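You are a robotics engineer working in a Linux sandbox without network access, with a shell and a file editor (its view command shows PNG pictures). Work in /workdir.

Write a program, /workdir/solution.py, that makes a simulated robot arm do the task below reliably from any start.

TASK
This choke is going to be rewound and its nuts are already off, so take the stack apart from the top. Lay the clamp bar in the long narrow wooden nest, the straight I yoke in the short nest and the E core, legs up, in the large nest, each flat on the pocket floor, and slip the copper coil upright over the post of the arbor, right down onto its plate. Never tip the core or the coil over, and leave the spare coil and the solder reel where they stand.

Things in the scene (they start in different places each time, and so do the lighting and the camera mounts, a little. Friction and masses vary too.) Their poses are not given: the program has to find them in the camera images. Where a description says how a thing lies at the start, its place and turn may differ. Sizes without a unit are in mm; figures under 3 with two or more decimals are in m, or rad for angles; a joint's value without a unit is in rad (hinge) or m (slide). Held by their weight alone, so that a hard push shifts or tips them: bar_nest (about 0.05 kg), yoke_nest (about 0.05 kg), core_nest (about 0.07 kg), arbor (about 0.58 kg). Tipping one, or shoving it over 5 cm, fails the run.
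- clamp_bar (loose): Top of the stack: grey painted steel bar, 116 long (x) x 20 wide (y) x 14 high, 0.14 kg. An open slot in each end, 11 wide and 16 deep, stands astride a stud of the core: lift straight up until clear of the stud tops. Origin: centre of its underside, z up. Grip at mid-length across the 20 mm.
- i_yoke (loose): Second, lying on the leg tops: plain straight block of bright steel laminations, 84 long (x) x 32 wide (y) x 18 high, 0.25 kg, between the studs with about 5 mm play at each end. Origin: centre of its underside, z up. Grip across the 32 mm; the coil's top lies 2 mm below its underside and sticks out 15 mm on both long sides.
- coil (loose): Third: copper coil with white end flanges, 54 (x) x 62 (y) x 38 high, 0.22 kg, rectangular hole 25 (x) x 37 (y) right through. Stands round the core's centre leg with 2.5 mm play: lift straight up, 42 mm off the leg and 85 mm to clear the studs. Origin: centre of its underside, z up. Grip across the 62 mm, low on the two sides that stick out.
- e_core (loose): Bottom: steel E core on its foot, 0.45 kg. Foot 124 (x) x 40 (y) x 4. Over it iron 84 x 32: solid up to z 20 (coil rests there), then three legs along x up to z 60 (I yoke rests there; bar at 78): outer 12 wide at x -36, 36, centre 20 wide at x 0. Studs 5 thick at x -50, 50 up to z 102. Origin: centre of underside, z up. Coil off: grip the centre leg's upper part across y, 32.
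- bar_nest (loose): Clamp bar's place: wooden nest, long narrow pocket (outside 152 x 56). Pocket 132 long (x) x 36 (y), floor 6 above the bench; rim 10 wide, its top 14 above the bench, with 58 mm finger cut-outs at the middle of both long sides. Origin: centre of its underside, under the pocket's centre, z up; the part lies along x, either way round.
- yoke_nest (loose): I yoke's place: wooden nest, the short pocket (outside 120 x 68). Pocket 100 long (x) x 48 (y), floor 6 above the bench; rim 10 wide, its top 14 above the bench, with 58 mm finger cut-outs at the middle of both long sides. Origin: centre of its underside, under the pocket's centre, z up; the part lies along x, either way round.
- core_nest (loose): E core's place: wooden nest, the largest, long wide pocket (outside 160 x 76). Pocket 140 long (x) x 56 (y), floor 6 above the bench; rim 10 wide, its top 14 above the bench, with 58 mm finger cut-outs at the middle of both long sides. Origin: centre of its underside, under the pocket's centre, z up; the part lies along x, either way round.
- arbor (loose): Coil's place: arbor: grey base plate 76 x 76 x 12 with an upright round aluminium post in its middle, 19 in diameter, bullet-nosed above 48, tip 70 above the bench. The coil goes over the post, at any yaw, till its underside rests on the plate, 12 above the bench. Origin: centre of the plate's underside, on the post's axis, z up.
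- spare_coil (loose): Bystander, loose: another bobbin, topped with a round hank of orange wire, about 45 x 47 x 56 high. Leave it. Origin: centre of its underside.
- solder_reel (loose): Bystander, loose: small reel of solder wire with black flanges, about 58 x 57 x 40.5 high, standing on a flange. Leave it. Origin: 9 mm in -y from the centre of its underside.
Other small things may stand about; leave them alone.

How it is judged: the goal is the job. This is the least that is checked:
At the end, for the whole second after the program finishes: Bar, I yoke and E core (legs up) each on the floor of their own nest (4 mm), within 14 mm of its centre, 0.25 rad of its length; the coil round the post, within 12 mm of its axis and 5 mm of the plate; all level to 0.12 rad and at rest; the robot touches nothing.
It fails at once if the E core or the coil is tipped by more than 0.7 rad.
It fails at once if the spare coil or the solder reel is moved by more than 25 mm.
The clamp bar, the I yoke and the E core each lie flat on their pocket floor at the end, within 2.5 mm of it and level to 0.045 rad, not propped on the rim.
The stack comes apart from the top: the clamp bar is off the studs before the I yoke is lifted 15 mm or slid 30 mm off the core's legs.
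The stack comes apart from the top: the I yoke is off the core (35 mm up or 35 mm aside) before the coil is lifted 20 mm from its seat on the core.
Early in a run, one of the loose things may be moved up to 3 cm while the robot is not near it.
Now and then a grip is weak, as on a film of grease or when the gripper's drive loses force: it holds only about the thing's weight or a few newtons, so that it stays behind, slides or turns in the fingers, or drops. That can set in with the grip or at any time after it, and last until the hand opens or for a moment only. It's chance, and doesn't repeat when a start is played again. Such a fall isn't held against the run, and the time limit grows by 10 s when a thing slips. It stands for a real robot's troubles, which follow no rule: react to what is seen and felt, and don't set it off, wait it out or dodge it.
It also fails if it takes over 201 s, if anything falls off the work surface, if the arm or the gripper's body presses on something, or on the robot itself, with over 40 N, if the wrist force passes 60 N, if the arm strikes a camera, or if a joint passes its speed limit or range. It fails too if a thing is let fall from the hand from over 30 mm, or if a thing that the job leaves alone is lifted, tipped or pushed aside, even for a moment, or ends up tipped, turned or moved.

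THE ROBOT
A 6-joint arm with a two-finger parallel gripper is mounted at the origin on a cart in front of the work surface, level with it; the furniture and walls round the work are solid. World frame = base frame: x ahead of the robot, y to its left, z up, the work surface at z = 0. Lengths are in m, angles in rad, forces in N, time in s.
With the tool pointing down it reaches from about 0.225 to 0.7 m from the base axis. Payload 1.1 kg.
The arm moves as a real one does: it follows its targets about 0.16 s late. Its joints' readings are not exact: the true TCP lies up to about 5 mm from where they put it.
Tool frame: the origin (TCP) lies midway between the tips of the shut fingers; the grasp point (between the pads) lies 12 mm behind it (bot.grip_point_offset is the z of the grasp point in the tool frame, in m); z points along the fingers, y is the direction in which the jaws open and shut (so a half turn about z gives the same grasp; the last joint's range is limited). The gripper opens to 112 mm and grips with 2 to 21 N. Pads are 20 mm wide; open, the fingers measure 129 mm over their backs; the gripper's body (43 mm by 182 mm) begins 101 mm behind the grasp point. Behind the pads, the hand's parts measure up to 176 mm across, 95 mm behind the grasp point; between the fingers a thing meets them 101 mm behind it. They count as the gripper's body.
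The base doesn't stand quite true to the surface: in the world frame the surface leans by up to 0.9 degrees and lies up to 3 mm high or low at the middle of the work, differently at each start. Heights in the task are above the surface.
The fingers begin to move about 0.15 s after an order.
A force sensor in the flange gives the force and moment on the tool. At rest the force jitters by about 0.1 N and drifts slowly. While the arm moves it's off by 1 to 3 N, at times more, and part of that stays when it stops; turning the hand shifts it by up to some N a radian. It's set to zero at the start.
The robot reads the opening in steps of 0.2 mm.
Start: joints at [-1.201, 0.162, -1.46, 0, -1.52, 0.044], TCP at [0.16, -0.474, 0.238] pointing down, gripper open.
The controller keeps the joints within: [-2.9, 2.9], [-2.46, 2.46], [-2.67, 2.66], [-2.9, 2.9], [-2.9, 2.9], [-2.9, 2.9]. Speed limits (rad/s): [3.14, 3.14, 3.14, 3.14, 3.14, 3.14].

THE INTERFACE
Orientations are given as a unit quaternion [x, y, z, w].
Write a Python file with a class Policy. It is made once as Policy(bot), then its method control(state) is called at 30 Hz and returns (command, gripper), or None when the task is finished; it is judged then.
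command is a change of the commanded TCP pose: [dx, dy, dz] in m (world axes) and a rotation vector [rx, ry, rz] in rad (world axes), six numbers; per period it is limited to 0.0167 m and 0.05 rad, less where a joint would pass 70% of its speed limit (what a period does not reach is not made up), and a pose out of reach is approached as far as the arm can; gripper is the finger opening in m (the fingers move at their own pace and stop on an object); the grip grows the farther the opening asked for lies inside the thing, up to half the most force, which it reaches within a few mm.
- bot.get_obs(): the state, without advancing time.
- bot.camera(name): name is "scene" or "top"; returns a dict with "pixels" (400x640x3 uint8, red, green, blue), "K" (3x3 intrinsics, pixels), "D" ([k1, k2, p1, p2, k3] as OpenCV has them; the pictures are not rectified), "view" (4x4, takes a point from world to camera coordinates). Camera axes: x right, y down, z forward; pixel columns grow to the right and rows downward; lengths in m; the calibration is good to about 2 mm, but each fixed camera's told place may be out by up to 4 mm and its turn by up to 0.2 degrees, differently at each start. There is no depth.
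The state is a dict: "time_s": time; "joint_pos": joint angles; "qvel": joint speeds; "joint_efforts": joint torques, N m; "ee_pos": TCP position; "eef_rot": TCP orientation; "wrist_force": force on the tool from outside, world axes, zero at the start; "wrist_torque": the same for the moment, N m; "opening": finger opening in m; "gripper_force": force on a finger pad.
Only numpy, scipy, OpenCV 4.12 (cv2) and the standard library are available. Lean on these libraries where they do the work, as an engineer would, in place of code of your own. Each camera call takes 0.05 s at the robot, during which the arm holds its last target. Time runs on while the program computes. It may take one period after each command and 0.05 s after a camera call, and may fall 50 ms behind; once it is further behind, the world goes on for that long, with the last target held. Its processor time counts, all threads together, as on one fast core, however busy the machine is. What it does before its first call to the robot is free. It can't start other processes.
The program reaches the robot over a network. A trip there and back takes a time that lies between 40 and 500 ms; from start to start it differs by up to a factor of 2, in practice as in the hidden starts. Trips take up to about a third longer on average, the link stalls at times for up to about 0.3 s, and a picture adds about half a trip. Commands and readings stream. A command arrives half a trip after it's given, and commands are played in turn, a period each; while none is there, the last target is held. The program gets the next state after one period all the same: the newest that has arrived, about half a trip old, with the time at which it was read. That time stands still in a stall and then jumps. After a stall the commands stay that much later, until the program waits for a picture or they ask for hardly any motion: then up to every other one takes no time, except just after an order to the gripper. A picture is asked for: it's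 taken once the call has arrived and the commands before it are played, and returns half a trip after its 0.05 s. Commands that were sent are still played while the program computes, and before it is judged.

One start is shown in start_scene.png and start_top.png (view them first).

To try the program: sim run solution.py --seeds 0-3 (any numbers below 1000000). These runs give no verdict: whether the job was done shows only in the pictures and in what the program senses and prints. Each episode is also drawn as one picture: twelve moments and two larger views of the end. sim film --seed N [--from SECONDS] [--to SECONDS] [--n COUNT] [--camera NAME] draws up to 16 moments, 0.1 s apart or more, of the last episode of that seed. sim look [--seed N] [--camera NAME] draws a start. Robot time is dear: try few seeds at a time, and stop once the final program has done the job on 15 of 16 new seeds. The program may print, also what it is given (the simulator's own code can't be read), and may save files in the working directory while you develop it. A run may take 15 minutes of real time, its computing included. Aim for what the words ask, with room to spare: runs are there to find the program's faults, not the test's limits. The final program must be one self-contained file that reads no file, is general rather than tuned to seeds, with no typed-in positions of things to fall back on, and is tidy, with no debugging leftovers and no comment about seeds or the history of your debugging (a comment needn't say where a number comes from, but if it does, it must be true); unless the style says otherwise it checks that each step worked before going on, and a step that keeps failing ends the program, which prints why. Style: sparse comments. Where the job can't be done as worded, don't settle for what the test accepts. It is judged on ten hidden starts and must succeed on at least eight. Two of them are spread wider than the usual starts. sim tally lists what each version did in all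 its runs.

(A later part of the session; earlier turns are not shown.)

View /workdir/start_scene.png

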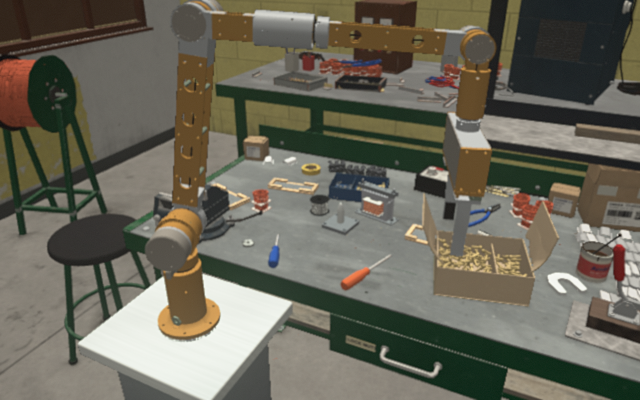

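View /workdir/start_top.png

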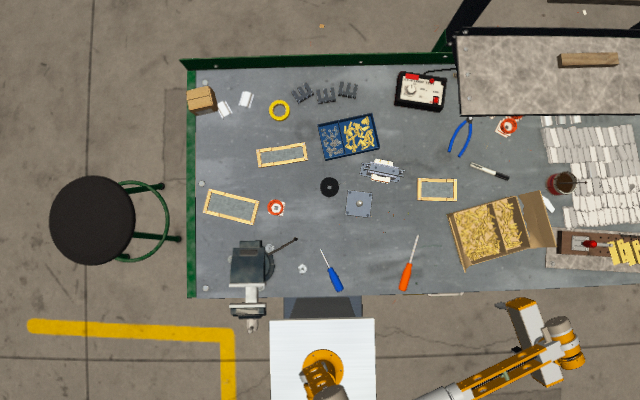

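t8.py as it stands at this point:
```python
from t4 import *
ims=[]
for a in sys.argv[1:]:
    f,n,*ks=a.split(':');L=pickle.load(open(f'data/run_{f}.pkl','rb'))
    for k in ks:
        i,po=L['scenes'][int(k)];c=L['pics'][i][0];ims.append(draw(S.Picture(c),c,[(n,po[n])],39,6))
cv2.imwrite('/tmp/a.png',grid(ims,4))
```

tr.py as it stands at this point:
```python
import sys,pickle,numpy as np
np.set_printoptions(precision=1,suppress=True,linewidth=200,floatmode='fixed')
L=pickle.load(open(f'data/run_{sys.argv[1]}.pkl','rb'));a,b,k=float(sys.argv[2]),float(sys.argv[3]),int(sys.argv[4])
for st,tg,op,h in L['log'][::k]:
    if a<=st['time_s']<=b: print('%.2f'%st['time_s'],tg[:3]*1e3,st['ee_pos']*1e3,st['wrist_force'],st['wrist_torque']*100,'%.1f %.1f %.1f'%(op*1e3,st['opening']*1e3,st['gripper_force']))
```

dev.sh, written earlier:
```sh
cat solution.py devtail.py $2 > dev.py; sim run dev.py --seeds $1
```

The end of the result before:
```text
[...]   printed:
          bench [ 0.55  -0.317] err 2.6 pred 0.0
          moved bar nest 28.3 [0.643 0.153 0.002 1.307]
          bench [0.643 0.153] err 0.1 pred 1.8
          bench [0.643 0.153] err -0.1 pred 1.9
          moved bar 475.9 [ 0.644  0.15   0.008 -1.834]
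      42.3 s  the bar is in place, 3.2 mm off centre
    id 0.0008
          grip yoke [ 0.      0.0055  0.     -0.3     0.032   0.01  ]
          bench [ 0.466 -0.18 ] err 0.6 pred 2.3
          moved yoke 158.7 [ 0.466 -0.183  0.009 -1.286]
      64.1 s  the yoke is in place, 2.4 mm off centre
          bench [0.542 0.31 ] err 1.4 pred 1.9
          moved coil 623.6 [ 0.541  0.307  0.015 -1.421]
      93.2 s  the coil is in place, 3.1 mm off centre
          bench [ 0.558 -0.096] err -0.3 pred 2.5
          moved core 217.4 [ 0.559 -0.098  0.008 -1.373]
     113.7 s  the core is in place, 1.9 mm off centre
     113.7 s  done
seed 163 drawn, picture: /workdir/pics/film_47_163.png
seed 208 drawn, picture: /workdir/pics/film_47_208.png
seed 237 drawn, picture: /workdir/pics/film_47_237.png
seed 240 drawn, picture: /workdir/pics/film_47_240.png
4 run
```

```bash
cd /workdir; python3 t8.py 0.0268:bar:0:1:2:3 0.0438:bar:1 0.0038:yoke:2;  python3 tr.py 0.0268 26 42 6; python3 tr.py 0.0268 62 73 8
```

View /tmp/a.png

```text
26.03 [ 667.9 -263.1  120.6] [ 662.2 -262.2  133.0] [-3.0  3.7  1.4] [  6.3 -19.6   7.1] 40.0 39.9 0.0
26.23 [ 667.9 -263.0  107.4] [ 662.2 -262.5  127.1] [-2.9  3.3  2.0] [  4.6 -18.3   6.9] 40.0 39.9 0.0
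26.43 [ 667.9 -263.0  103.3] [ 662.2 -262.3  114.0] [-3.0  3.6  1.5] [  5.7 -18.8   5.8] 40.0 39.9 0.0
26.62 [ 667.9 -263.0  103.2] [ 661.9 -262.0  102.7] [-3.5  3.0  1.2] [  5.6 -18.1   5.6] 40.0 39.9 0.0
26.83 [ 667.9 -263.0  103.2] [ 661.8 -261.6  100.4] [-3.0  2.5  2.0] [  5.5 -17.7   5.1] 40.0 39.9 0.0
27.03 [ 667.9 -263.0  103.2] [ 661.8 -261.4  100.8] [-2.9  2.3  1.5] [  5.9 -17.3   5.6] 40.0 39.9 0.0
27.23 [ 667.9 -263.0  103.2] [ 661.7 -261.3  100.8] [-2.7  2.5  1.4] [  4.5 -18.4   5.7] 40.0 39.9 0.0
27.43 [ 667.9 -263.0  103.2] [ 661.7 -261.3  100.8] [-2.9  2.2  1.6] [  5.1 -18.4   5.3] 40.0 39.9 0.0
27.63 [ 667.9 -263.0  103.2] [ 661.7 -261.3  100.8] [-3.0  2.3  1.4] [  5.7 -18.3   5.1] 40.0 39.9 0.0
27.83 [ 667.9 -263.0  103.2] [ 661.7 -261.3  100.8] [-2.9  2.3  1.2] [  5.6 -16.9   6.0] 40.0 39.9 0.0
28.03 [ 667.9 -263.0  103.2] [ 661.7 -261.3  100.8] [-2.9  2.5  1.4] [  6.2 -16.4   5.3] 40.0 39.9 0.0
28.22 [ 667.9 -263.0  103.2] [ 661.7 -261.3  100.8] [-2.9  2.5  1.4] [  4.7 -19.0   4.8] 40.0 39.9 0.0
28.43 [ 667.9 -263.0  103.2] [ 661.7 -261.3  100.8] [-3.0  2.4  1.6] [  6.2 -19.1   4.2] 40.0 39.9 0.0
28.63 [ 667.9 -263.0  103.2] [ 661.7 -261.3  100.8] [-3.0  2.4  1.5] [  4.1 -16.8   6.0] 40.0 39.9 0.0
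28.82 [ 667.9 -263.0   96.2] [ 661.7 -261.3  100.8] [-2.8  2.4  1.4] [  4.0 -17.6   6.8] 40.0 39.9 0.0
29.03 [ 667.9 -263.0   94.6] [ 661.8 -261.3   99.1] [-3.4  2.8  2.2] [  5.2 -17.9   5.9] 40.0 39.9 0.0
29.23 [ 667.9 -263.0   89.5] [ 661.5 -261.2   94.0] [-2.9  2.9  1.1] [  5.0 -17.7   6.9] 40.0 39.9 0.0
29.43 [ 667.9 -263.0   87.0] [ 661.8 -261.3   91.5] [-3.3  3.1  1.8] [  4.7 -18.9   6.5] 40.0 39.9 0.0
29.63 [ 667.9 -263.0   86.2] [ 661.6 -261.2   87.0] [-3.1  2.6  1.7] [  5.4 -19.1   5.8] 40.0 39.9 0.0
29.82 [ 667.9 -263.0   86.2] [ 661.7 -261.3   84.4] [-3.0  3.4  1.4] [  5.9 -18.9   7.1] 40.0 39.9 0.0
30.03 [ 667.9 -263.0   86.2] [ 661.7 -261.3   83.8] [-3.0  3.6  1.3] [  5.3 -18.0   5.4] 8.0 39.9 0.0
30.23 [ 667.9 -263.0   86.2] [ 661.7 -261.3   83.7] [-3.0  3.5  1.2] [  4.5 -18.3   7.8] 8.0 38.9 0.0
30.43 [ 667.9 -263.0   86.2] [ 661.7 -261.5   83.8] [-3.2  3.5  1.2] [  4.7 -15.5   8.0] 8.0 19.8 10.5
30.73 [ 667.9 -263.0   87.0] [ 661.7 -261.5   83.8] [-3.4  3.4  1.3] [  3.7 -17.2   8.1] 8.0 19.8 10.5
30.93 [ 667.9 -263.0   88.6] [ 661.7 -261.5   83.8] [-3.3  3.1  1.3] [  2.2 -16.1   7.9] 8.0 19.8 10.5
31.12 [ 667.9 -263.0   90.2] [ 661.3 -261.4   83.8] [-2.6  3.2  0.3] [ -1.5 -32.9   9.0] 8.0 19.8 10.5
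31.33 [ 667.9 -263.0   92.9] [ 660.6 -261.9   85.9] [-3.8  3.7 -0.6] [  6.2 -25.2   8.0] 8.0 19.8 10.5
31.53 [ 667.9 -263.0   97.9] [ 661.7 -261.3   88.9] [-3.3  2.8 -0.5] [ -2.0 -29.1   7.3] 8.0 19.8 10.5
31.73 [ 667.9 -263.0  100.8] [ 661.8 -261.4   92.3] [-3.1  3.1 -0.1] [  2.1 -26.4   7.6] 8.0 19.8 10.5
31.93 [ 667.9 -263.0  108.4] [ 661.7 -261.4   96.4] [-3.3  3.0 -0.1] [  5.7 -25.0   7.7] 8.0 19.8 10.5
32.13 [ 667.9 -263.0  117.3] [ 661.5 -261.4   99.5] [-3.1  2.9 -0.2] [  5.2 -27.3   6.4] 8.0 19.8 10.5
32.33 [ 667.9 -263.0  122.9] [ 661.7 -261.3  107.4] [-3.4  2.4 -0.5] [  4.0 -26.1   7.0] 8.0 19.8 10.5
32.53 [ 667.6 -263.2  123.2] [ 662.2 -260.2  116.0] [-3.0  2.9  0.1] [  6.6 -24.4   7.2] 8.0 19.8 10.5
32.73 [ 662.9 -265.1  123.2] [ 662.3 -259.9  120.2] [-2.6  3.0 -0.1] [  7.2 -22.9   6.8] 8.0 19.8 10.5
32.93 [ 650.7 -270.3  123.2] [ 661.7 -260.3  118.2] [-3.1  3.5 -0.3] [  9.2 -27.3   5.4] 8.0 19.8 10.5
33.12 [ 635.8 -276.6  123.1] [ 655.9 -264.1  117.8] [-2.7  2.3  0.7] [  8.0 -25.4   5.4] 8.0 19.8 10.5
33.33 [ 620.7 -283.1  123.1] [ 643.2 -270.2  118.6] [-1.8  2.5 -0.4] [ 12.7 -23.5   5.1] 8.0 19.8 10.5
33.53 [ 605.4 -289.8  123.1] [ 628.5 -276.3  119.0] [-2.8  1.2  0.1] [ 16.3 -19.4   3.8] 8.0 19.8 10.5
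33.73 [ 590.0 -296.7  123.1] [ 614.5 -281.4  119.2] [-1.7  0.5  0.2] [ 21.3 -16.0   3.6] 8.0 19.8 10.5
33.93 [ 574.5 -303.8  123.0] [ 598.6 -288.2  119.4] [-1.9 -0.2 -0.7] [ 23.5 -13.6   2.8] 8.0 19.8 10.5
34.12 [ 558.9 -311.2  121.8] [ 583.7 -294.8  119.5] [-1.4  0.2  0.8] [24.8 -9.1  2.5] 8.0 19.8 10.5
34.33 [ 543.7 -318.6  114.0] [ 567.4 -302.3  119.7] [ 0.1 -0.0  0.2] [24.2 -3.6  1.5] 8.0 19.8 10.5
34.53 [ 533.3 -323.8  104.5] [ 552.7 -308.6  118.5] [ 0.9 -0.1  0.8] [28.5 -0.1  0.9] 8.0 19.8 10.5
34.73 [ 530.9 -325.1  101.9] [ 538.1 -315.8  111.5] [-1.3  0.1  0.4] [24.2  6.0  2.1] 8.0 19.8 10.5
34.93 [ 530.8 -325.1  101.9] [ 526.1 -322.7  102.4] [ 0.2 -0.1 -0.4] [26.2  8.4  0.1] 8.0 19.8 10.5
35.13 [ 530.8 -325.1  101.6] [ 523.3 -324.8   99.3] [ 0.2 -0.7  0.1] [23.3  8.7 -0.9] 8.0 19.8 10.5
35.33 [ 530.8 -325.1   94.0] [ 524.3 -323.5   99.3] [ 0.1 -0.7  0.7] [24.7 10.0  1.4] 8.0 19.8 10.5
35.53 [ 530.8 -325.1   82.2] [ 525.8 -321.5   98.6] [ 0.6 -0.4  0.2] [27.7  6.2  1.5] 8.0 19.8 10.5
35.73 [ 530.8 -325.1   70.3] [ 525.6 -322.6   92.2] [ 0.2 -1.4  0.3] [23.8  8.9  1.6] 8.0 19.8 10.5
35.92 [ 530.8 -325.1   58.5] [ 525.3 -322.4   79.7] [ 0.7 -0.2  0.5] [22.1  8.4  1.0] 8.0 19.8 10.5
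36.13 [ 530.8 -325.1   46.7] [ 524.8 -323.1   66.7] [ 1.2 -1.2  0.9] [24.4 10.2  0.3] 8.0 19.8 10.5
36.33 [ 530.8 -325.1   34.9] [ 524.6 -323.4   54.7] [ 0.7 -1.2  0.7] [25.0 10.1 -0.1] 8.0 19.8 10.5
36.52 [ 530.8 -325.1   24.4] [ 524.6 -323.4   43.4] [ 0.1 -0.7  0.6] [24.4  9.2  1.3] 8.0 19.8 10.5
36.73 [ 530.8 -325.1   22.6] [ 524.7 -323.4   31.1] [-0.9 -0.6  1.1] [24.6 10.1  0.3] 8.0 19.8 10.5
36.93 [ 530.8 -325.1   22.6] [ 524.4 -323.2   21.9] [ 0.0 -0.6  0.3] [25.6  9.6  0.6] 8.0 19.8 10.5
37.13 [ 530.8 -325.1   22.6] [ 524.7 -323.4   20.3] [ 0.4 -0.6  0.1] [24.0  8.4  0.4] 8.0 19.8 10.5
37.33 [ 530.8 -325.1   22.6] [ 524.7 -323.4   20.2] [ 0.1 -0.7  0.3] [24.4  8.7  1.0] 8.0 19.8 10.5
37.52 [ 530.8 -325.1   22.6] [ 524.7 -323.4   20.1] [ 0.1 -0.6  0.2] [23.7  9.1  1.5] 8.0 19.8 10.5
37.73 [ 530.8 -325.1   22.6] [ 524.6 -323.3   20.1] [ 0.3 -0.5  0.1] [24.8  8.8  0.4] 8.0 19.8 10.5
37.92 [ 530.8 -325.1   22.6] [ 524.6 -323.3   20.1] [ 0.3 -0.4  0.2] [23.2  9.3  0.4] 8.0 19.8 10.5
38.12 [ 530.8 -325.1   22.6] [ 524.6 -323.3   20.1] [ 0.1 -0.6  0.2] [25.8  9.3 -0.7] 8.0 19.8 10.5
38.33 [ 530.8 -325.1   22.6] [ 524.6 -323.3   20.1] [ 0.4 -0.5  0.4] [23.9 10.1 -0.4] 8.0 19.8 10.5
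38.53 [ 530.8 -325.1   22.6] [ 524.6 -323.3   20.1] [ 0.4 -0.5  0.1] [24.0  9.3 -1.4] 8.0 19.8 10.5
38.73 [ 530.8 -325.1   22.6] [ 524.6 -323.3   20.1] [ 0.3 -0.5  0.3] [22.5  9.0  0.7] 8.0 19.8 10.5
38.93 [ 530.8 -325.1   21.6] [ 524.6 -323.3   20.1] [ 0.4 -0.4  0.1] [22.7  8.1  0.8] 8.0 19.8 10.5
39.13 [ 530.8 -325.1   18.6] [ 524.6 -323.3   20.1] [ 0.2 -0.4  0.3] [24.4  8.7  1.5] 8.0 19.8 10.5
39.33 [ 530.8 -325.1   17.9] [ 524.9 -323.5   19.3] [-0.4 -0.0  2.2] [33.5 16.6  0.1] 8.0 19.8 10.5
39.52 [ 530.8 -325.1   16.0] [ 525.3 -323.9   17.5] [-0.2 -0.6  2.9] [22.1 13.2  1.4] 8.0 19.8 10.5
39.73 [ 530.8 -325.1   14.5] [ 525.2 -324.1   16.0] [ 0.2 -1.2  2.9] [15.7  4.6  1.5] 8.0 19.8 10.5
39.93 [ 530.8 -325.1   15.0] [ 525.3 -324.2   15.7] [-2.1  0.1  8.5] [16.3 41.5 -7.7] 8.0 19.8 10.5
40.12 [ 530.8 -325.1   16.8] [ 525.8 -324.3   15.7] [-2.8  0.8  9.3] [12.4 49.6 -9.7] 8.0 19.8 10.5
40.33 [ 530.8 -325.1   16.8] [ 525.8 -324.3   15.7] [-2.5  0.6  9.2] [12.9 44.9 -8.4] 31.8 19.8 10.5
40.53 [ 530.8 -325.1   16.8] [ 525.8 -324.3   15.7] [-0.9 -0.1  8.7] [ 5.1 23.0 -4.4] 31.8 19.8 10.5
40.73 [ 530.8 -325.1   17.2] [ 523.8 -323.0   12.7] [ 0.9 -0.4  1.5] [17.4  5.7 -0.9] 31.8 31.2 0.0
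40.92 [ 530.8 -325.1   27.3] [ 523.7 -322.9   12.7] [ 0.9 -0.3  1.5] [18.3  8.6  0.6] 31.8 31.9 0.0
41.12 [ 530.8 -325.1   37.5] [ 522.8 -322.5   12.5] [ 0.4 -0.9  1.6] [16.9  7.1 -0.7] 31.8 31.9 0.0
41.33 [ 530.8 -325.1   38.6] [ 523.2 -322.8   24.0] [-0.1 -0.7  1.0] [16.5  6.4  1.1] 31.8 31.9 0.0
41.53 [ 530.8 -325.1   48.0] [ 524.5 -323.4   34.1] [ 0.5 -0.6  1.1] [15.8  5.1  1.5] 31.8 31.9 0.0
41.73 [ 530.8 -325.1   72.6] [ 524.2 -323.2   36.6] [ 0.5 -0.9  0.8] [19.4  7.1  0.9] 31.8 31.9 0.0
41.93 [ 530.8 -325.1  101.9] [ 524.2 -323.3   48.5] [-0.3 -0.8  1.5] [18.1  7.2  0.3] 31.8 31.9 0.0
62.03 [ 526.9 -323.1   46.0] [ 527.1 -322.9   46.5] [ 0.6 -0.8  2.1] [16.6  8.3 -0.1] 40.0 39.9 0.0
62.31 [ 526.9 -323.1   40.7] [ 527.2 -322.9   46.1] [ 0.6 -1.0  2.4] [18.3  7.6  0.2] 40.0 39.9 0.0
62.58 [ 526.9 -323.1   36.8] [ 527.3 -323.0   44.0] [ 0.3 -0.3  2.4] [17.2  7.5  1.0] 40.0 39.9 0.0
62.84 [ 526.9 -323.1   31.1] [ 527.1 -322.9   38.3] [ 0.2 -0.6  1.5] [16.7  7.7  1.1] 40.0 39.9 0.0
63.11 [ 526.9 -323.1   25.1] [ 526.8 -323.0   32.3] [ 0.1 -0.7  1.5] [17.3  7.9  0.6] 40.0 39.9 0.0
63.38 [ 526.9 -323.1   20.0] [ 526.9 -323.1   27.2] [ 0.2 -0.6  1.1] [16.9  6.7 -0.4] 40.0 39.9 0.0
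63.64 [ 526.9 -323.1   15.0] [ 527.0 -323.1   22.2] [ 0.6 -0.2  1.7] [17.6  8.5 -0.2] 40.0 39.9 0.0
63.89 [ 526.9 -323.1   14.0] [ 526.9 -323.1   17.0] [ 0.4 -0.5  2.1] [18.2  8.0  1.6] 40.0 39.9 0.0
64.17 [ 526.9 -323.1   14.0] [ 526.9 -323.1   13.9] [ 0.5 -0.4  1.5] [15.7  8.6  0.2] 2.0 39.9 0.0
64.44 [ 526.9 -323.1   14.0] [ 527.0 -323.1   13.9] [ 0.4 -0.3  1.6] [17.6  8.1 -0.8] 2.0 35.4 0.0
64.64 [ 526.9 -323.1   14.0] [ 526.9 -323.2   13.8] [ 0.3 -0.3  1.9] [18.3  7.9  1.8] 2.0 20.1 10.4
65.11 [ 526.9 -323.1   14.5] [ 526.9 -323.1   13.8] [ 0.2 -0.5  1.9] [14.5  8.4  0.2] 2.0 20.1 10.4
65.38 [ 526.9 -323.1   16.7] [ 526.9 -323.1   13.8] [ 0.5 -0.5  1.9] [15.8  8.1 -0.4] 2.0 20.1 10.4
65.63 [ 526.9 -323.1   18.8] [ 526.3 -322.9   13.8] [ 1.4 -0.8  2.1] [ 6.6 -6.1  1.8] 2.0 20.1 10.4
65.90 [ 526.9 -323.1   24.9] [ 524.7 -322.1   14.4] [ 0.8 -0.9 -0.1] [23.9  8.7  0.5] 2.0 20.1 10.4
66.16 [ 526.9 -323.1   30.6] [ 525.7 -322.6   20.3] [ 0.6 -1.1 -0.9] [22.8  5.7  0.5] 2.0 20.1 10.4
66.44 [ 526.9 -323.1   37.2] [ 526.6 -323.0   27.6] [ 0.3 -0.8 -0.4] [24.5  9.5 -0.4] 2.0 20.1 10.4
66.70 [ 528.7 -323.6   37.2] [ 527.1 -323.3   35.9] [-0.6 -0.1  0.0] [22.7  9.5 -0.1] 2.0 20.1 10.4
66.97 [ 530.8 -324.3   37.2] [ 527.7 -323.7   38.1] [ 0.5 -0.6 -0.3] [24.6  9.8 -0.8] 2.0 20.1 10.4
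67.24 [ 530.8 -324.3   37.2] [ 530.3 -324.6   38.4] [ 0.6 -0.7  0.3] [24.4  8.2  1.5] 2.0 20.1 10.4
67.50 [ 530.8 -324.3   33.0] [ 530.8 -324.4   37.2] [ 0.0 -0.7  0.5] [23.6  9.6 -0.1] 2.0 20.1 10.4
67.78 [ 530.8 -324.3   24.8] [ 531.2 -324.6   36.1] [ 0.1 -0.5  0.6] [25.0  9.7  1.7] 2.0 20.1 10.4
68.04 [ 530.8 -324.3   24.8] [ 532.0 -324.8   27.5] [ 0.4 -0.9  0.6] [26.6 11.3  0.9] 2.0 20.1 10.4
68.30 [ 530.8 -324.3   24.3] [ 531.3 -324.5   25.0] [ 0.7 -1.1  0.5] [25.2  9.5  1.5] 2.0 20.1 10.4
68.58 [ 530.8 -324.3   20.5] [ 531.0 -324.3   24.7] [ 0.3 -0.8  0.9] [26.1  8.6  0.7] 2.0 20.1 10.4
68.84 [ 530.8 -324.3   17.4] [ 530.9 -324.3   21.6] [ 0.4 -0.7  0.6] [25.7  9.1  0.7] 2.0 20.1 10.4
69.10 [ 530.8 -324.3   14.6] [ 531.0 -324.3   18.8] [-0.0 -0.4  0.6] [24.9  9.4  0.9] 2.0 20.1 10.4
69.36 [ 530.8 -324.3   11.5] [ 530.9 -324.2   15.7] [ 0.3 -0.9  0.2] [25.4  8.5  1.7] 2.0 20.1 10.4
69.64 [ 530.8 -324.3    9.4] [ 531.4 -324.6   13.6] [-0.1 -0.4  2.5] [18.3 12.5 -2.1] 2.0 20.1 10.4
69.91 [ 530.8 -324.3    7.2] [ 531.5 -324.8   11.4] [-1.4  0.1  5.0] [ 3.9 27.5 -9.1] 2.0 19.8 11.5
70.17 [ 530.8 -324.3   10.8] [ 532.5 -325.3   11.2] [-2.6  0.5  9.1] [ -3.4  46.7 -13.4] 2.0 19.8 13.6
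70.44 [ 530.8 -324.3   12.4] [ 532.6 -325.4   11.2] [-2.1  0.5  8.8] [-7.7 32.5 -8.8] 32.1 19.8 13.5
70.70 [ 530.8 -324.3   12.4] [ 532.6 -325.4   11.3] [ 0.1 -1.2  6.4] [-22.1  -0.8  -0.7] 32.1 19.8 12.6
70.97 [ 530.8 -324.3   13.4] [ 531.6 -324.6   11.3] [ 1.4 -0.8  4.3] [ -9.7 -14.7   2.8] 32.1 31.6 1.5
71.24 [ 530.8 -324.3   30.6] [ 530.7 -324.3   11.4] [ 1.3 -1.2  2.3] [ -1.3 -16.0   4.0] 32.1 32.1 0.7
71.51 [ 530.8 -324.3   38.1] [ 526.8 -322.5   16.7] [0.9 0.2 0.1] [19.1  6.0  0.3] 32.1 32.1 0.0
71.78 [ 530.8 -324.3   48.1] [ 530.3 -324.0   35.2] [ 0.1 -1.0  1.7] [16.0  5.1  0.1] 32.1 32.1 0.0
72.04 [ 530.8 -324.3   82.4] [ 530.2 -324.0   41.1] [ 0.2 -0.7  0.9] [17.5  5.4  0.5] 32.1 32.1 0.0
72.31 [ 530.8 -324.3  119.4] [ 530.8 -324.4   66.8] [-0.2 -0.9  0.7] [16.8  5.8  0.4] 32.1 32.1 0.0
72.58 [ 530.8 -324.3  134.5] [ 531.1 -324.7  105.0] [-0.3  0.8  1.0] [17.9  5.6 -2.4] 32.1 32.1 0.0
72.84 [ 530.8 -324.3  135.0] [ 531.0 -324.7  130.3] [ 1.3 -0.2  0.9] [15.6  5.6 -1.7] 32.1 32.1 0.0
```

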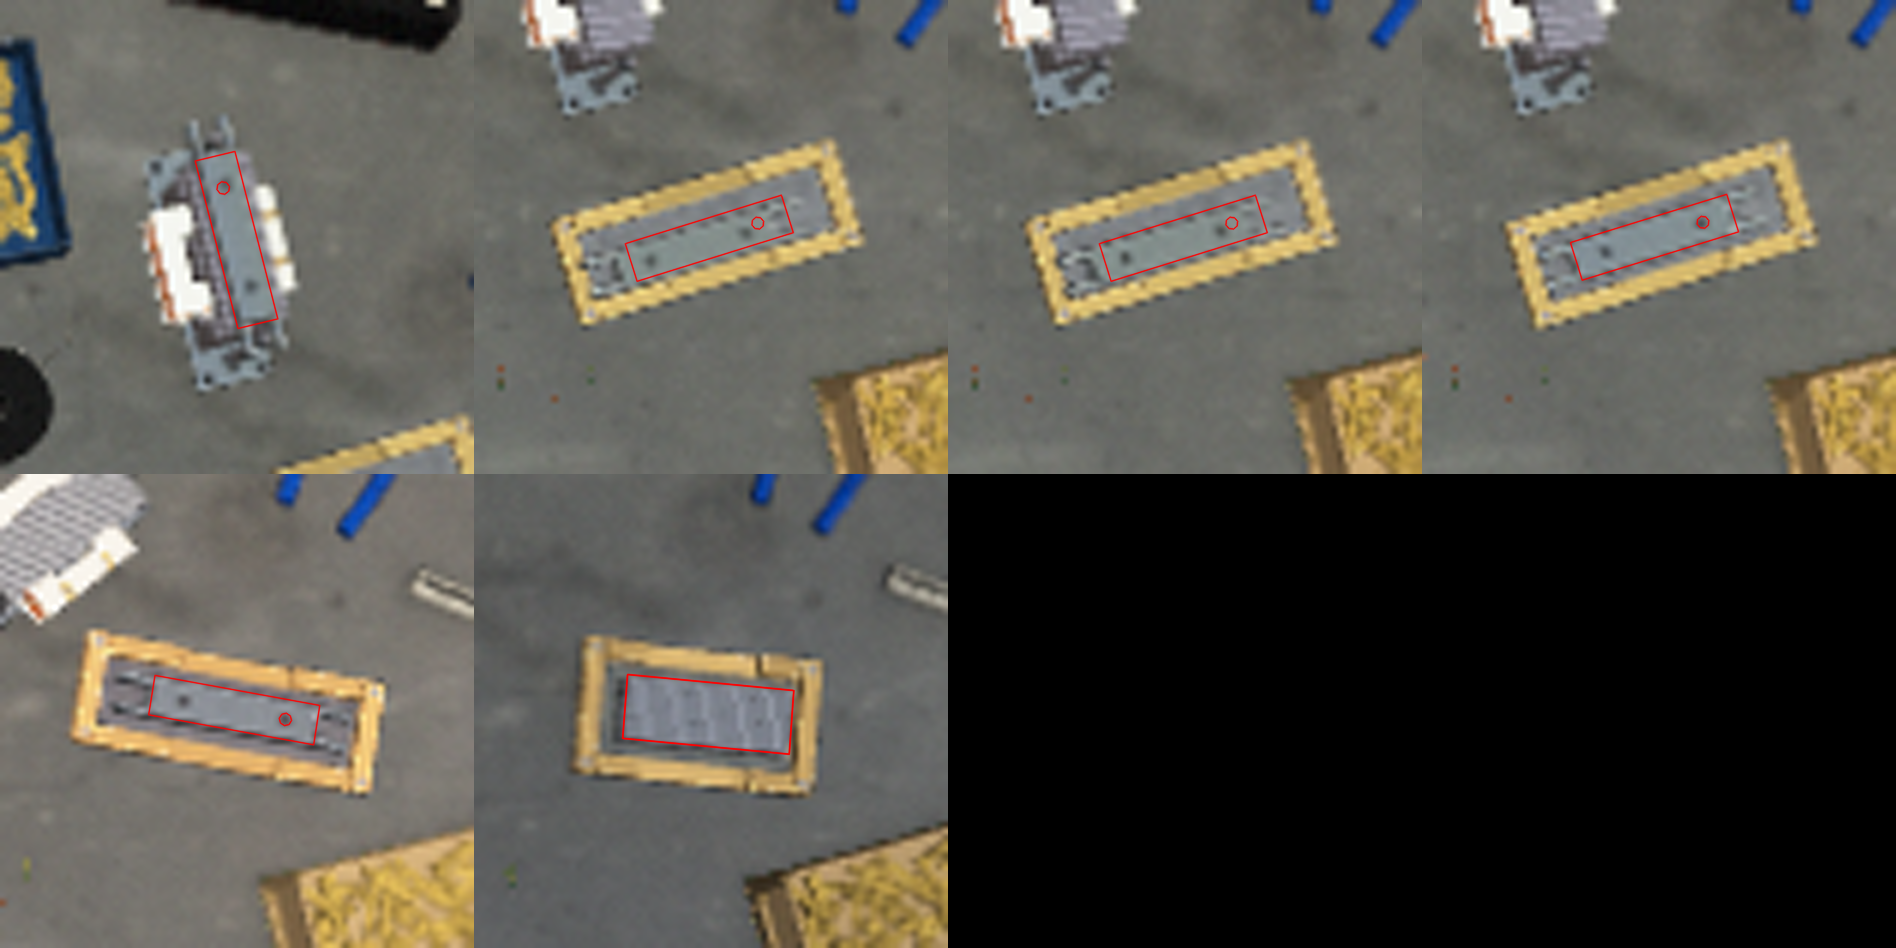

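```bash
cd /workdir && wc solution.py && cat -n solution.py | sed -n 1,520p
```

```bash
cd /workdir && cat -n solution.py | sed -n '521,$p'
```

```bash
cd /workdir && cat devtail.py dev.sh inj3.py ed.py t5.py; sim tally | tail -40
```

```text
 1158  6674 57580 solution.py
     1	"""Take a choke apart: bar, yoke and core go into their nests, the coil onto the arbor.
     2	
     3	Things are found in the top camera by template search and refined by fitting drawn models.
     4	The top of the hand ties the camera to the arm, and touch gives the height of the bench.
     5	A pose is [x, y, z, yaw]; lengths are in m, except in the model drawings, which are in mm.
     6	"""
     7	from collections import namedtuple
     8	from itertools import product
     9	
    10	import cv2
    11	import numpy as np
    12	from scipy import ndimage
    13	from scipy.interpolate import CubicSpline
    14	from scipy.optimize import least_squares
    15	from scipy.spatial.transform import Rotation
    16	from scipy.special import expit
    17	
    18	cv2.setNumThreads(1)
    19	
    20	MM = 1e-3
    21	RATE = 30
    22	MAP_ORIGIN = np.array([0.2, -0.62])
    23	MAP_CELL = 2.5 * MM
    24	MAP_SHAPE = (260, 450)
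    25	MAP_XY = MAP_ORIGIN + MAP_CELL * np.moveaxis(np.indices(MAP_SHAPE), 0, -1)
    26	REACH = (0.26, 0.76)
    27	LOOK_POSE = np.array([0.27, -0.04, 0.22, -np.pi / 2])
    28	# Clutter is taken to be LOW, or TALL if its area is over BULKY; over FURNITURE it may also meet the hand's body.
    29	LOW, TALL = 0.06, 0.175
    30	BULKY, FURNITURE = 0.0064, 0.022
    31	HOVER_HEIGHT = 0.135
    32	LANDING_TOLERANCE = 0.0035
    33	ATTEMPTS = 6
    34	
    35	# Faces with the same shade name are taken to have the same, unknown, colour.
    36	Prism = namedtuple("Prism", "outline bottom top top_shade side_shade")
    37	
    38	
    39	def rectangle(length, width, x=0.0, y=0.0):
    40	    return np.array([[-1, -1], [1, -1], [1, 1], [-1, 1]]) * [length / 2, width / 2] + [x, y]
    41	
    42	
    43	def block(length, width, bottom, top, top_shade, side_shade=None, x=0, y=0):
    44	    return Prism(rectangle(length, width, x, y) * MM, bottom * MM, top * MM, top_shade, side_shade)
    45	
    46	
    47	def peg(diameter, bottom, top, top_shade, side_shade=None, x=0, y=0):
    48	    turn = np.arange(8) * np.pi / 4
    49	    outline = np.c_[np.cos(turn), np.sin(turn)] * diameter * 0.52 + [x, y]
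    50	    return Prism(outline * MM, bottom * MM, top * MM, top_shade, side_shade)
    51	
    52	
    53	def nest_model(length, width):
    54	    return [block(length + 20, width + 20, 0, 12, "rim", "rim side"), block(length, width, 11, 11, "floor")]
    55	
    56	
    57	MODELS = {
    58	    "bar": [block(84, 20, 0, 14, "bar", "bar side")]
    59	    + [block(18, 4.5, 0, 14, "bar", "bar side", x, y) for x in (-49, 49) for y in (-7.75, 7.75)]
    60	    + [peg(6, 14, 14, "bar mark", x=x) for x in (-26, 26)],
    61	    "yoke": [block(84, 32, 0, 18, "yoke", "yoke side")],
    62	    "bar on its side": [block(116, 14, 0, 20, "bar", "bar side")],
    63	    "yoke on its side": [block(84, 18, 0, 32, "yoke", "yoke side")],
    64	    "coil": [block(54, 62, 0, 2, "flange"), block(51, 59, 2, 36, "copper", "copper"),
    65	             block(54, 62, 36, 38, "flange"), block(25, 37, 38, 38, "hole")],
    66	    "core": [block(124, 40, 0, 4, "foot", "foot side"), block(84, 32, 4, 20, "iron", "iron side")]
    67	    + [peg(6, 4, 4, "foot mark", x=x, y=y) for x in (-56, 56) for y in (-14, 14)]
    68	    + [block(w, 32, 20, 60, "iron", "iron side", x) for x, w in ((-36, 12), (0, 20), (36, 12))]
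    69	    + [peg(5, 4, 102, "stud", "stud side", x) for x in (-50, 50)],
    70	    "bar nest": nest_model(132, 36),
    71	    "yoke nest": nest_model(100, 48),
    72	    "core nest": nest_model(140, 56),
    73	    "arbor": [block(76, 76, 0, 12, "plate", "plate side")]
    74	    + [peg(8, 12, 12, "screw", x=x, y=y) for x in (-30, 30) for y in (-30, 30)]
    75	    + [peg(19, 12, 54, "post", "post side"), peg(7, 66, 66, "tip")],
    76	}
    77	
    78	# Heights above the part's underside: top, where it is gripped, and grip, of the finger tips.
    79	# Heights of its underside above the bench: seat, in the stack, and rest, at its goal.
    80	Part = namedtuple("Part", "length width top grip grip_width weight seat goal rest")
    81	PARTS = {
    82	    "bar": Part(0.116, 0.020, 0.014, 0.0035, 0.020, 1.4, 0.078, "bar nest", 0.006),
    83	    "yoke": Part(0.084, 0.032, 0.018, 0.004, 0.032, 2.5, 0.060, "yoke nest", 0.006),
    84	    "coil": Part(0.054, 0.062, 0.038, 0.007, 0.062, 2.2, 0.020, "arbor", 0.012),
    85	    "core": Part(0.124, 0.040, 0.060, 0.034, 0.032, 4.4, 0.000, "core nest", 0.006),
    86	}
    87	BLOCKS = ("bar", "yoke")
    88	POCKETS = {"bar nest": (0.132, 0.036), "yoke nest": (0.100, 0.048), "core nest": (0.140, 0.056)}
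    89	FLOOR_HEIGHT, RIM_HEIGHT, RIM_WIDTH, CUT_OUT = 0.006, 0.014, 0.010, 0.058
    90	POST_HEIGHT = 0.070
    91	MOST_NEST_SHIFT = 0.043
    92	
    93	# x and z of the finger tips on the part; the hand's turn about the vertical and lean about the line of its jaws;
    94	# the part's width between the fingers and each open finger's gap to it.
    95	Grip = namedtuple("Grip", "x z turn lean width gap")
    96	FINGER_WIDTH, FINGER_THICKNESS, RELEASE_GAP = 0.020, 0.0085, 0.006
    97	HAND_BOTTOM, HAND_TOP = 0.107, 0.189
    98	HAND_BODY = (0.043, 0.182)
    99	HAND_PLATE = (0.0408, 0.171)
   100	SHOULDER_HEIGHT, UPPER_ARM, WRIST_LENGTH = 0.197, 0.3835, 0.3155
   101	
   102	
   103	class Failure(Exception):
   104	    """The job cannot go on."""
   105	
   106	
   107	class Setback(Exception):
   108	    """This attempt went wrong; look again and retry."""
   109	
   110	
   111	def turned(xy, yaw):
   112	    c, s = np.cos(yaw), np.sin(yaw)
   113	    return np.asarray(xy) @ np.array([[c, s], [-s, c]])
   114	
   115	
   116	def placed(outline, pose, height=0.0):
   117	    xy = turned(outline, pose[3]) + pose[:2]
   118	    return np.c_[xy, np.full(len(xy), pose[2] + height)]
   119	
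   120	
   121	def raised(pose, height):
   122	    return pose + np.array([0, 0, height, 0])
   123	
   124	
   125	def offset(pose, x, y, z):
   126	    """A pose moved along its own axes."""
   127	    return pose + np.r_[turned([x, y], pose[3]), z, 0]
   128	
   129	
   130	def wrapped(angle, period=np.pi):
   131	    return (angle + period / 2) % period - period / 2
   132	
   133	
   134	def distance(a, b):
   135	    return np.hypot(*(a[:2] - b[:2]))
   136	
   137	
   138	def around(pose, radius):
   139	    return np.linalg.norm(MAP_XY - pose[:2], axis=2) < radius
   140	
   141	
   142	def disc(radius):
   143	    return cv2.getStructuringElement(cv2.MORPH_ELLIPSE, (2 * int(radius) + 1,) * 2)
   144	
   145	
   146	def paint(grid, xy, value):
   147	    corners = (xy[:, :2] - MAP_ORIGIN)[:, ::-1] / MAP_CELL
   148	    cv2.fillConvexPoly(grid, np.round(corners * 16).astype(np.int32), value, shift=4)
   149	
   150	
   151	def under(grid, length, width, poses, spacing=0.006):
   152	    """Map values under a rectangle at each of the poses, the back half first."""
   153	    axes = (np.linspace(-size / 2, size / 2, 2 * int(size / spacing / 2 + 1)) for size in (length, width))
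   154	    x, y = np.meshgrid(*axes, indexing="ij")
   155	    poses = np.asarray(poses)[..., None, :]
   156	    spots = poses[..., 0] + 1j * poses[..., 1] + (x + 1j * y).ravel() * np.exp(1j * poses[..., 3])
   157	    index = [(spots.real - MAP_ORIGIN[0]) / MAP_CELL, (spots.imag - MAP_ORIGIN[1]) / MAP_CELL]
   158	    return ndimage.map_coordinates(grid, index, order=0, cval=TALL)
   159	
   160	
   161	def hand_on(pose, grip):
   162	    return offset(pose, grip.x, 0, grip.z) + [0, 0, 0, grip.turn]
   163	
   164	
   165	def part_in(hand, grip):
   166	    return offset(hand - [0, 0, 0, grip.turn], -grip.x, 0, -grip.z)
   167	
   168	
   169	def tallest_under_fingers(heights, pose, grip):
   170	    sweep = grip.gap + FINGER_THICKNESS
   171	    fingers = [offset(hand_on(pose, grip), 0, side * (grip.width + sweep) / 2, 0) for side in (-1, 1)]
   172	    return under(heights, FINGER_WIDTH + 0.002, sweep, fingers, MAP_CELL).max()
   173	
   174	
   175	def crowding(grid, hands, lean=0.0):
   176	    """The share of the hand's body, with a margin, that lies over the things on a map at each hand pose."""
   177	    bodies = np.array(hands)
   178	    shift = np.tan(lean) * (HAND_BOTTOM + 0.015)
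   179	    bodies[..., 0] += shift * np.cos(bodies[..., 3])
   180	    bodies[..., 1] += shift * np.sin(bodies[..., 3])
   181	    return under(grid, *np.add(HAND_BODY, 0.012), bodies, 0.009).mean(-1)
   182	
   183	
   184	def wrist_options(pose, turn=0.0):
   185	    """The pose and its half turns, as far as the wrist reaches them."""
   186	    poses = [np.r_[pose[:3], wrapped(pose[3] + turn) - turn + half * np.pi] for half in (-1, 0, 1)]
   187	    return [pose for pose in poses if abs(np.arctan2(pose[1], pose[0]) - pose[3] - turn) < 2.6]
   188	
   189	
   190	def within_wrist_range(pick, place, turn=0.0):
   191	    return min(product(wrist_options(pick, turn), wrist_options(place, turn)),
   192	               key=lambda pair: abs(pair[0][3] + turn - LOOK_POSE[3]) + 3 * abs(pair[1][3] - pair[0][3]))
   193	
   194	
   195	class Plane:
   196	    """A quantity that varies linearly over the bench, estimated from few samples and a prior."""
   197	
   198	    def __init__(self, level, slope, noise):
   199	        self.information = np.diag([noise / level, noise / slope, noise / slope]) ** 2
   200	        self.evidence = np.zeros(3)
   201	
   202	    @staticmethod
   203	    def terms(pose):
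   204	        return np.array([1, pose[0] - np.mean(REACH), pose[1]])
   205	
   206	    def add(self, pose, value):
   207	        self.information = self.information + np.outer(self.terms(pose), self.terms(pose))
   208	        self.evidence = self.evidence + self.terms(pose) * value
   209	
   210	    def __call__(self, pose):
   211	        return self.terms(pose) @ np.linalg.solve(self.information, self.evidence)
   212	
   213	
   214	class Picture:
   215	    def __init__(self, shot):
   216	        self.rgb = cv2.GaussianBlur(shot["pixels"].astype(np.float32), (0, 0), 0.7)
   217	        self.K, self.D, self.view = (np.array(shot[key], float) for key in ("K", "D", "view"))
   218	        self.eye = np.linalg.inv(self.view)[:3, 3]
   219	        self.visible = np.ones(self.rgb.shape[:2], bool)
   220	
   221	    def project(self, points):
   222	        local = points @ self.view[:3, :3].T + self.view[:3, 3]
   223	        pixels = cv2.projectPoints(local.reshape(-1, 3), np.zeros(3), np.zeros(3), self.K, self.D)[0]
   224	        return pixels.reshape(points.shape[:-1] + (2,))
   225	
   226	    def at_height(self, pose, z):
   227	        """The pose that looks the same in this picture but lies at height z."""
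   228	        ray = pose[:3] - self.eye
   229	        return np.r_[self.eye + ray * (z - self.eye[2]) / ray[2], pose[3]]
   230	
   231	    def plan_view(self, image, z):
   232	        """Resample an image onto the map, as if all in it lay at height z."""
   233	        corner = self.view @ np.r_[MAP_ORIGIN, z, 1]
   234	        map_to_camera = np.c_[self.view[:3, [1, 0]] * MAP_CELL, corner[:3]]
   235	        u, v = cv2.initUndistortRectifyMap(self.K, self.D, np.linalg.inv(map_to_camera), np.eye(3),
   236	                                           MAP_SHAPE[::-1], cv2.CV_32FC1)
   237	        return cv2.remap(image, u, v, cv2.INTER_LINEAR)
   238	
   239	    def faces(self, things):
   240	        """Shade names and image polygons of (name, pose) things, in drawing order."""
   241	        prisms = [(prism, pose) for name, pose in things for prism in MODELS[name]]
   242	        prisms.sort(key=lambda item: item[1][2] + (item[0].top + item[0].bottom) / 2)
   243	        rings = [placed(prism.outline, pose, z) for prism, pose in prisms for z in (prism.bottom, prism.top)]
   244	        rings = np.split(self.project(np.vstack(rings)), np.cumsum([len(ring) for ring in rings]))
   245	        faces = []
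   246	        for (prism, _), bottom, top in zip(prisms, rings[0::2], rings[1::2]):
   247	            if prism.side_shade:
   248	                faces.append((prism.side_shade, convex_hull(np.vstack([bottom, top]))))
   249	            faces.append((prism.top_shade, convex_hull(top)))
   250	        return faces
   251	
   252	    def mask(self, polygons, grow=0):
   253	        mask = np.zeros(self.rgb.shape[:2], np.uint8)
   254	        for polygon in polygons:
   255	            cv2.fillConvexPoly(mask, np.round(polygon * 16).astype(np.int32), 1, shift=4)
   256	        return cv2.dilate(mask, disc(grow)) > 0
   257	
   258	    def silhouette(self, things, grow=0):
   259	        return self.mask([polygon for _, polygon in self.faces(things)], grow)
   260	
   261	    def hide_arm(self, tcp, joints):
   262	        cube = np.array([[x, y, z] for x in (-1, 1) for y in (-1, 1) for z in (-1, 1)])
   263	        heading = np.array([np.cos(joints[0]), np.sin(joints[0]), 0])
   264	        left = np.array([-heading[1], heading[0], 0])
   265	        wrist = tcp[:3] + [0, 0, WRIST_LENGTH]
   266	        elbow = UPPER_ARM * np.sin(joints[1]) * heading + [0, 0, SHOULDER_HEIGHT + UPPER_ARM * np.cos(joints[1])]
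   267	        body = [placed(rectangle(0.05, 0.19), tcp, z) for z in (0.1, HAND_TOP)]
   268	        fingers = [placed(rectangle(0.03, 0.13), tcp, z) for z in (0, 0.1)]
   269	        links = [(tcp[:3] + [0, 0, HAND_TOP], wrist), (wrist, wrist + 0.06 * left), (wrist + 0.035 * left, elbow)]
   270	        solids = [body, fingers] + [[end + 0.033 * cube for end in link] for link in links]
   271	        self.visible &= ~self.mask([convex_hull(self.project(np.vstack(solid))) for solid in solids], 2)
   272	
   273	    def changed_since(self, earlier, level):
   274	        """Pixels whose change is more than a shift by one pixel would explain."""
   275	        excess = np.maximum(self.rgb - cv2.dilate(earlier.rgb, disc(1)), cv2.erode(earlier.rgb, disc(1)) - self.rgb)
   276	        return (excess.max(2) > level) & self.visible & earlier.visible
   277	
   278	
   279	def convex_hull(points):
   280	    return points[cv2.convexHull(points.astype(np.float32), returnPoints=False)[:, 0]]
   281	
   282	
   283	def coverage(polygon, pixels):
   284	    """How much of each blurred pixel a convex polygon covers."""
   285	    edges = np.roll(polygon, -1, 0) - polygon
   286	    inward = edges[:, ::-1] * [-1, 1] / (np.hypot(*edges.T)[:, None] + 1e-9)
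   287	    depth = inward @ pixels.T - (inward * polygon).sum(1)[:, None]
   288	    return expit(2.3 * depth.min(0))
   289	
   290	
   291	def fit(picture, members, pose, others=()):
   292	    """Refine x, y and yaw of a rigid group of (name, height) members by drawing and comparing.
   293	
   294	    Returns the pose and the misfit as a share of the misfit without the group.
   295	    """
   296	    def group(step):
   297	        moved = pose + np.array([step[0] * MM, step[1] * MM, 0, step[2] * 0.02])
   298	        return moved, [(name, raised(moved, height)) for name, height in members]
   299	
   300	    def residual(things):
   301	        faces = picture.faces(things) if things else []
   302	        shades = {shade: np.zeros(len(pixels)) for shade, _ in faces}
   303	        open_share = np.ones(len(pixels))
   304	        for shade, polygon in reversed(faces):
   305	            share = coverage(polygon, pixels) * open_share
   306	            shades[shade] += share
   307	            open_share -= share
   308	        basis = np.array([*shades.values(), open_share])
   309	        colours = np.linalg.solve(basis @ basis.T + 0.05 * np.eye(len(basis)), basis @ seen)
   310	        return (basis.T @ colours - seen).ravel()
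   311	
   312	    others = [(name, other) for name, other in others if distance(other, pose) < 0.15]
   313	    for _ in range(2):
   314	        rows, columns = np.nonzero(picture.silhouette(group(np.zeros(3))[1], 3) & picture.visible)
   315	        pixels, seen = np.c_[columns, rows].astype(float), picture.rgb[rows, columns]
   316	        seen = seen - seen.mean(0)
   317	        result = least_squares(lambda step: residual(group(step)[1] + others), np.zeros(3),
   318	                               loss="soft_l1", f_scale=10, ftol=1e-3, max_nfev=12, x_scale=3)
   319	        pose = group(result.x)[0]
   320	        if np.abs(result.x).max() < 2:
   321	            break
   322	    return pose, np.mean(result.fun ** 2) / np.mean(residual(others) ** 2)
   323	
   324	
   325	def best_fit(picture, candidates, others):
   326	    fits = [fit(picture, members, start, others) for members, start in candidates]
   327	    return min(fits, key=lambda result: result[1])[0]
   328	
   329	
   330	def search(feature, patches, z, near=None, period=np.pi, count=1):
   331	    """Best (score, pose) matches in a plan view of a template of (value, outline) patches."""
   332	    half = int(max(np.hypot(*outline.T).max() for _, outline in patches) / MAP_CELL) + 1
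   333	    radius = np.linalg.norm(MAP_XY, axis=2)
   334	    allowed = (radius > REACH[0]) & (radius < REACH[1])
   335	    if near is not None:
   336	        allowed &= near
   337	    rows, columns = ndimage.find_objects(allowed.astype(np.uint8))[0]
   338	    window = np.pad(feature, half)[rows.start:rows.stop + 2 * half, columns.start:columns.stop + 2 * half]
   339	    yaws = np.arange(0, period - 1e-6, np.pi / 36)
   340	    scores = []
   341	    for yaw in yaws:
   342	        template = np.zeros((2 * half + 1,) * 2, np.float32)
   343	        for value, outline in patches:
   344	            corners = (turned(outline, yaw) / MAP_CELL + half)[:, ::-1]
   345	            cv2.fillConvexPoly(template, np.round(corners * 16).astype(np.int32), value, shift=4)
   346	        scores.append(cv2.matchTemplate(window, template / template[template > 0].sum(), cv2.TM_CCORR))
   347	    best = np.where(allowed[rows, columns], np.max(scores, 0), -np.inf)
   348	    xy, matches = MAP_XY[rows, columns], []
   349	    for _ in range(count):
   350	        i, j = np.unravel_index(best.argmax(), best.shape)
   351	        matches.append((best[i, j], np.r_[xy[i, j], z, yaws[np.argmax([s[i, j] for s in scores])]]))
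   352	        best[np.linalg.norm(xy - xy[i, j], axis=2) < 0.035] = -np.inf
   353	    return matches
   354	
   355	
   356	def bench_colour(picture):
   357	    return np.median(picture.plan_view(picture.rgb, 0)[::4, ::4].reshape(-1, 3), 0)
   358	
   359	
   360	def find_nest(picture, name, near=None):
   361	    ratio = picture.plan_view(picture.rgb, 0.012) / bench_colour(picture)
   362	    wood = np.clip((ratio[..., :2].mean(2) - ratio[..., 2]) / 0.4, 0, 1)
   363	    wood *= picture.plan_view(picture.visible.astype(np.float32), 0.012)
   364	    length, width = POCKETS[name]
   365	    bands = ((-0.6, 0.032), (0, 0.023), (1, 0.017), (0, 0.0), (-0.6, -0.008), (0, -0.022))
   366	    return search(wood, [(value, rectangle(length + d, width + d)) for value, d in bands], 0, near)[0]
   367	
   368	
   369	def find_flanges(picture, near=None):
   370	    ratio = picture.plan_view(picture.rgb, 0.058) / bench_colour(picture)
   371	    white = np.clip((ratio.min(2) - 1.35) / 0.4, 0, 1)
   372	    patches = [(-0.7, rectangle(0.076, 0.084)), (0, rectangle(0.058, 0.066)), (1, rectangle(0.050, 0.058)),
   373	               (0, rectangle(0.058, 0.036)), (-0.7, rectangle(0.076, 0.012))]
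   374	    return search(white, patches, 0, near)[0]
   375	
   376	
   377	def find_arbor(picture, near=None):
   378	    plan = picture.plan_view(picture.rgb, 0.012) / bench_colour(picture)
   379	    slope = np.hypot(cv2.Sobel(plan, -1, 1, 0), cv2.Sobel(plan, -1, 0, 1)).max(2)
   380	    patches = [(-0.4, rectangle(0.096, 0.096)), (0, rectangle(0.086, 0.086)), (1, rectangle(0.078, 0.078)),
   381	               (0, rectangle(0.070, 0.070)), (-0.7, rectangle(0.064, 0.064)), (0, rectangle(0.042, 0.042)),
   382	               (1, rectangle(0.018, 0.018))]
   383	    patches += [(1, rectangle(0.01, 0.01, x, y)) for x in (-0.03, 0.03) for y in (-0.03, 0.03)]
   384	    return search(np.clip(slope / 0.5, 0, 1), patches, 0, near, np.pi / 2)[0]
   385	
   386	
   387	def find_hand(picture, pose):
   388	    """Where the white top plate of the hand puts the TCP in the picture, or None."""
   389	    half = np.array(HAND_PLATE) / 2
   390	    along, across = np.linspace(-0.078, 0.078, 40), np.linspace(-0.015, 0.015, 10)
   391	    spots, normals = [], []
   392	    for sign in (-1, 1):
   393	        spots += [(sign * half[0], y) for y in along] + [(x, sign * half[1]) for x in across]
   394	        normals += [(sign, 0)] * len(along) + [(0, sign)] * len(across)
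   395	    spots, normals = np.array(spots), np.array(normals)
   396	    pose = pose.copy()
   397	    for span in (0.016, 0.005):
   398	        offsets = np.arange(-span, span, 0.25 * MM)
   399	        scan = spots[:, None] + normals[:, None] * offsets[:, None]
   400	        u, v = picture.project(placed(scan.reshape(-1, 2), pose, HAND_TOP)).T
   401	        profile = ndimage.map_coordinates(picture.rgb[..., 2], [v, u], order=1).reshape(len(spots), -1)
   402	        white = np.percentile(profile[:, 0], 75)
   403	        fall = -ndimage.gaussian_filter1d(profile, 5, order=1, mode="nearest")
   404	        edge = fall.argmax(1)
   405	        inside = profile[np.arange(len(edge)), np.maximum(edge - 16, 0)]
   406	        good = (np.abs(inside / white - 1) < 0.1) & (fall.max(1) > 0.012 * white)
   407	        design = normals[good]
   408	        if np.abs(design).sum(0).min() < 4:
   409	            return None
   410	        result = least_squares(lambda s: design @ s - offsets[edge[good]] / MM, np.zeros(2), loss="cauchy", f_scale=0.7)
   411	        pose[:2] += turned(result.x, pose[3]) * MM
   412	    agree = np.abs(design[np.abs(result.fun) < 1.5]).sum(0)
   413	    return pose if agree[0] >= 15 and agree[1] >= 5 else None
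   414	
   415	
   416	class Trail:
   417	    """What is known of a part being moved: where it began, the view then, and where the hand last had it."""
   418	
   419	    def __init__(self, name, origin, picture):
   420	        self.name, self.origin, self.picture = name, origin, picture
   421	        self.last, self.released = origin, False
   422	        self.failed_grips = []
   423	
   424	
   425	class Scene:
   426	    """Where things are, in the camera's version of the world, and how that maps to the arm's."""
   427	
   428	    def __init__(self, picture):
   429	        self.picture = picture
   430	        self.bench = Plane(5 * MM, 0.008, 1 * MM)
   431	        self.skew = [Plane(6 * MM, 0.006, 0.7 * MM) for _ in "xy"]
   432	        self.poses = {}
   433	        self.stacked = list(PARTS)
   434	        self.shafts = {}
   435	        self.hand_seen = False
   436	        for name in (*POCKETS, "arbor"):
   437	            if not self.find_goal(picture, name):
   438	                raise Failure(f"cannot find the {name}")
   439	        self.find_stack()
   440	        areas = np.max([self.clutter_areas(z) for z in (TALL - 0.05, TALL)], 0)
   441	        self.bulky, self.furniture = (cv2.dilate(np.float32(areas > least), disc(2)) for least in (BULKY, FURNITURE))
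   442	
   443	    def others(self, *names):
   444	        return [(name, pose) for name, pose in self.poses.items() if name not in names]
   445	
   446	    def to_camera(self, pose):
   447	        return pose + np.array([self.skew[0](pose), self.skew[1](pose), 0, 0])
   448	
   449	    def to_arm(self, pose):
   450	        return 2 * pose - self.to_camera(pose)
   451	
   452	    def level(self, pose, height=0.0):
   453	        return self.picture.at_height(pose, self.bench(pose) + height)
   454	
   455	    def add_hand_sighting(self, picture, tcp):
   456	        seen = find_hand(picture, self.to_camera(tcp))
   457	        if seen is not None:
   458	            for plane, value in zip(self.skew, seen - tcp):
   459	                plane.add(tcp, value)
   460	            self.hand_seen = True
   461	
   462	    def add_bench_height(self, pose, error):
   463	        heights = {name: other[2] - self.bench(other) for name, other in self.poses.items()}
   464	        self.bench.add(pose, self.bench(pose) + error)
   465	        self.poses = {name: self.level(other, heights[name]) for name, other in self.poses.items()}
   466	
   467	    def has_moved(self, picture, *names):
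   468	        outline = picture.silhouette([(name, self.poses[name]) for name in names], 2)
   469	        return np.count_nonzero(picture.changed_since(self.picture, 15) & outline) > 12
   470	
   471	    def find_goal(self, picture, name):
   472	        near = around(self.poses[name], 0.06) if name in self.poses else None
   473	        score, pose = find_arbor(picture, near) if name == "arbor" else find_nest(picture, name, near)
   474	        if score < (0.4 if name == "arbor" or near is None else 0.25):
   475	            return False
   476	        self.poses[name] = fit(picture, [(name, 0)], self.level(pose), self.others(name))[0]
   477	        return True
   478	
   479	    def find_stack(self):
   480	        """Fit what is left of the stack as one piece."""
   481	        known = self.poses.get("core")
   482	        starts = [] if known is None else [known]
   483	        if "coil" in self.stacked:
   484	            score, pose = find_flanges(self.picture, None if known is None else around(known, 0.06))
   485	            starts += [pose] if score > 0.5 else []
   486	        else:
   487	            starts += [offset(known, x, y, 0) for x in (-0.008, 0.008) for y in (-0.006, 0.006)]
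   488	        if not starts:
   489	            raise Failure("cannot find the choke")
   490	        members = [(name, PARTS[name].seat) for name in self.stacked]
   491	        pose = best_fit(self.picture, [(members, self.level(start)) for start in starts], self.others(*self.stacked))
   492	        self.poses.update((name, raised(pose, seat)) for name, seat in members)
   493	
   494	    def refine(self, name):
   495	        self.poses[name] = fit(self.picture, [(name, 0)], self.poses[name], self.others(name))[0]
   496	
   497	    def update(self, picture, trail=None):
   498	        """Take in a clear view; a part that has been handled is sought along its trail."""
   499	        self.picture = picture
   500	        for name in POCKETS:
   501	            self.find_goal(picture, name)
   502	        if trail:
   503	            self.find_part(trail)
   504	        if distance(self.poses["coil"], self.poses["arbor"]) < 0.05 or not self.find_goal(picture, "arbor"):
   505	            self.refine("arbor")
   506	        if self.stacked:
   507	            self.find_stack()
   508	
   509	    def find_part(self, trail):
   510	        name, picture, part = trail.name, self.picture, PARTS[trail.name]
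   511	        change = picture.changed_since(trail.picture, 5)
   512	        was_here = picture.silhouette([(name, trail.origin)], 1)
   513	        top = min(part.top, 0.04)
   514	        patches = [(-0.5, rectangle(part.length + 0.03, part.width + 0.03)),
   515	                   (0, rectangle(part.length + 0.01, part.width + 0.01)),
   516	                   (1, rectangle(part.length - 0.004, part.width - 0.004))]
   517	        starts, models = [trail.last], [name]
   518	        if not trail.released:
   519	            starts = [self.poses[name]]
   520	            for evidence, z, count in ((change & ~was_here, 0, 3), (change | was_here, trail.origin[2], 2)):
```

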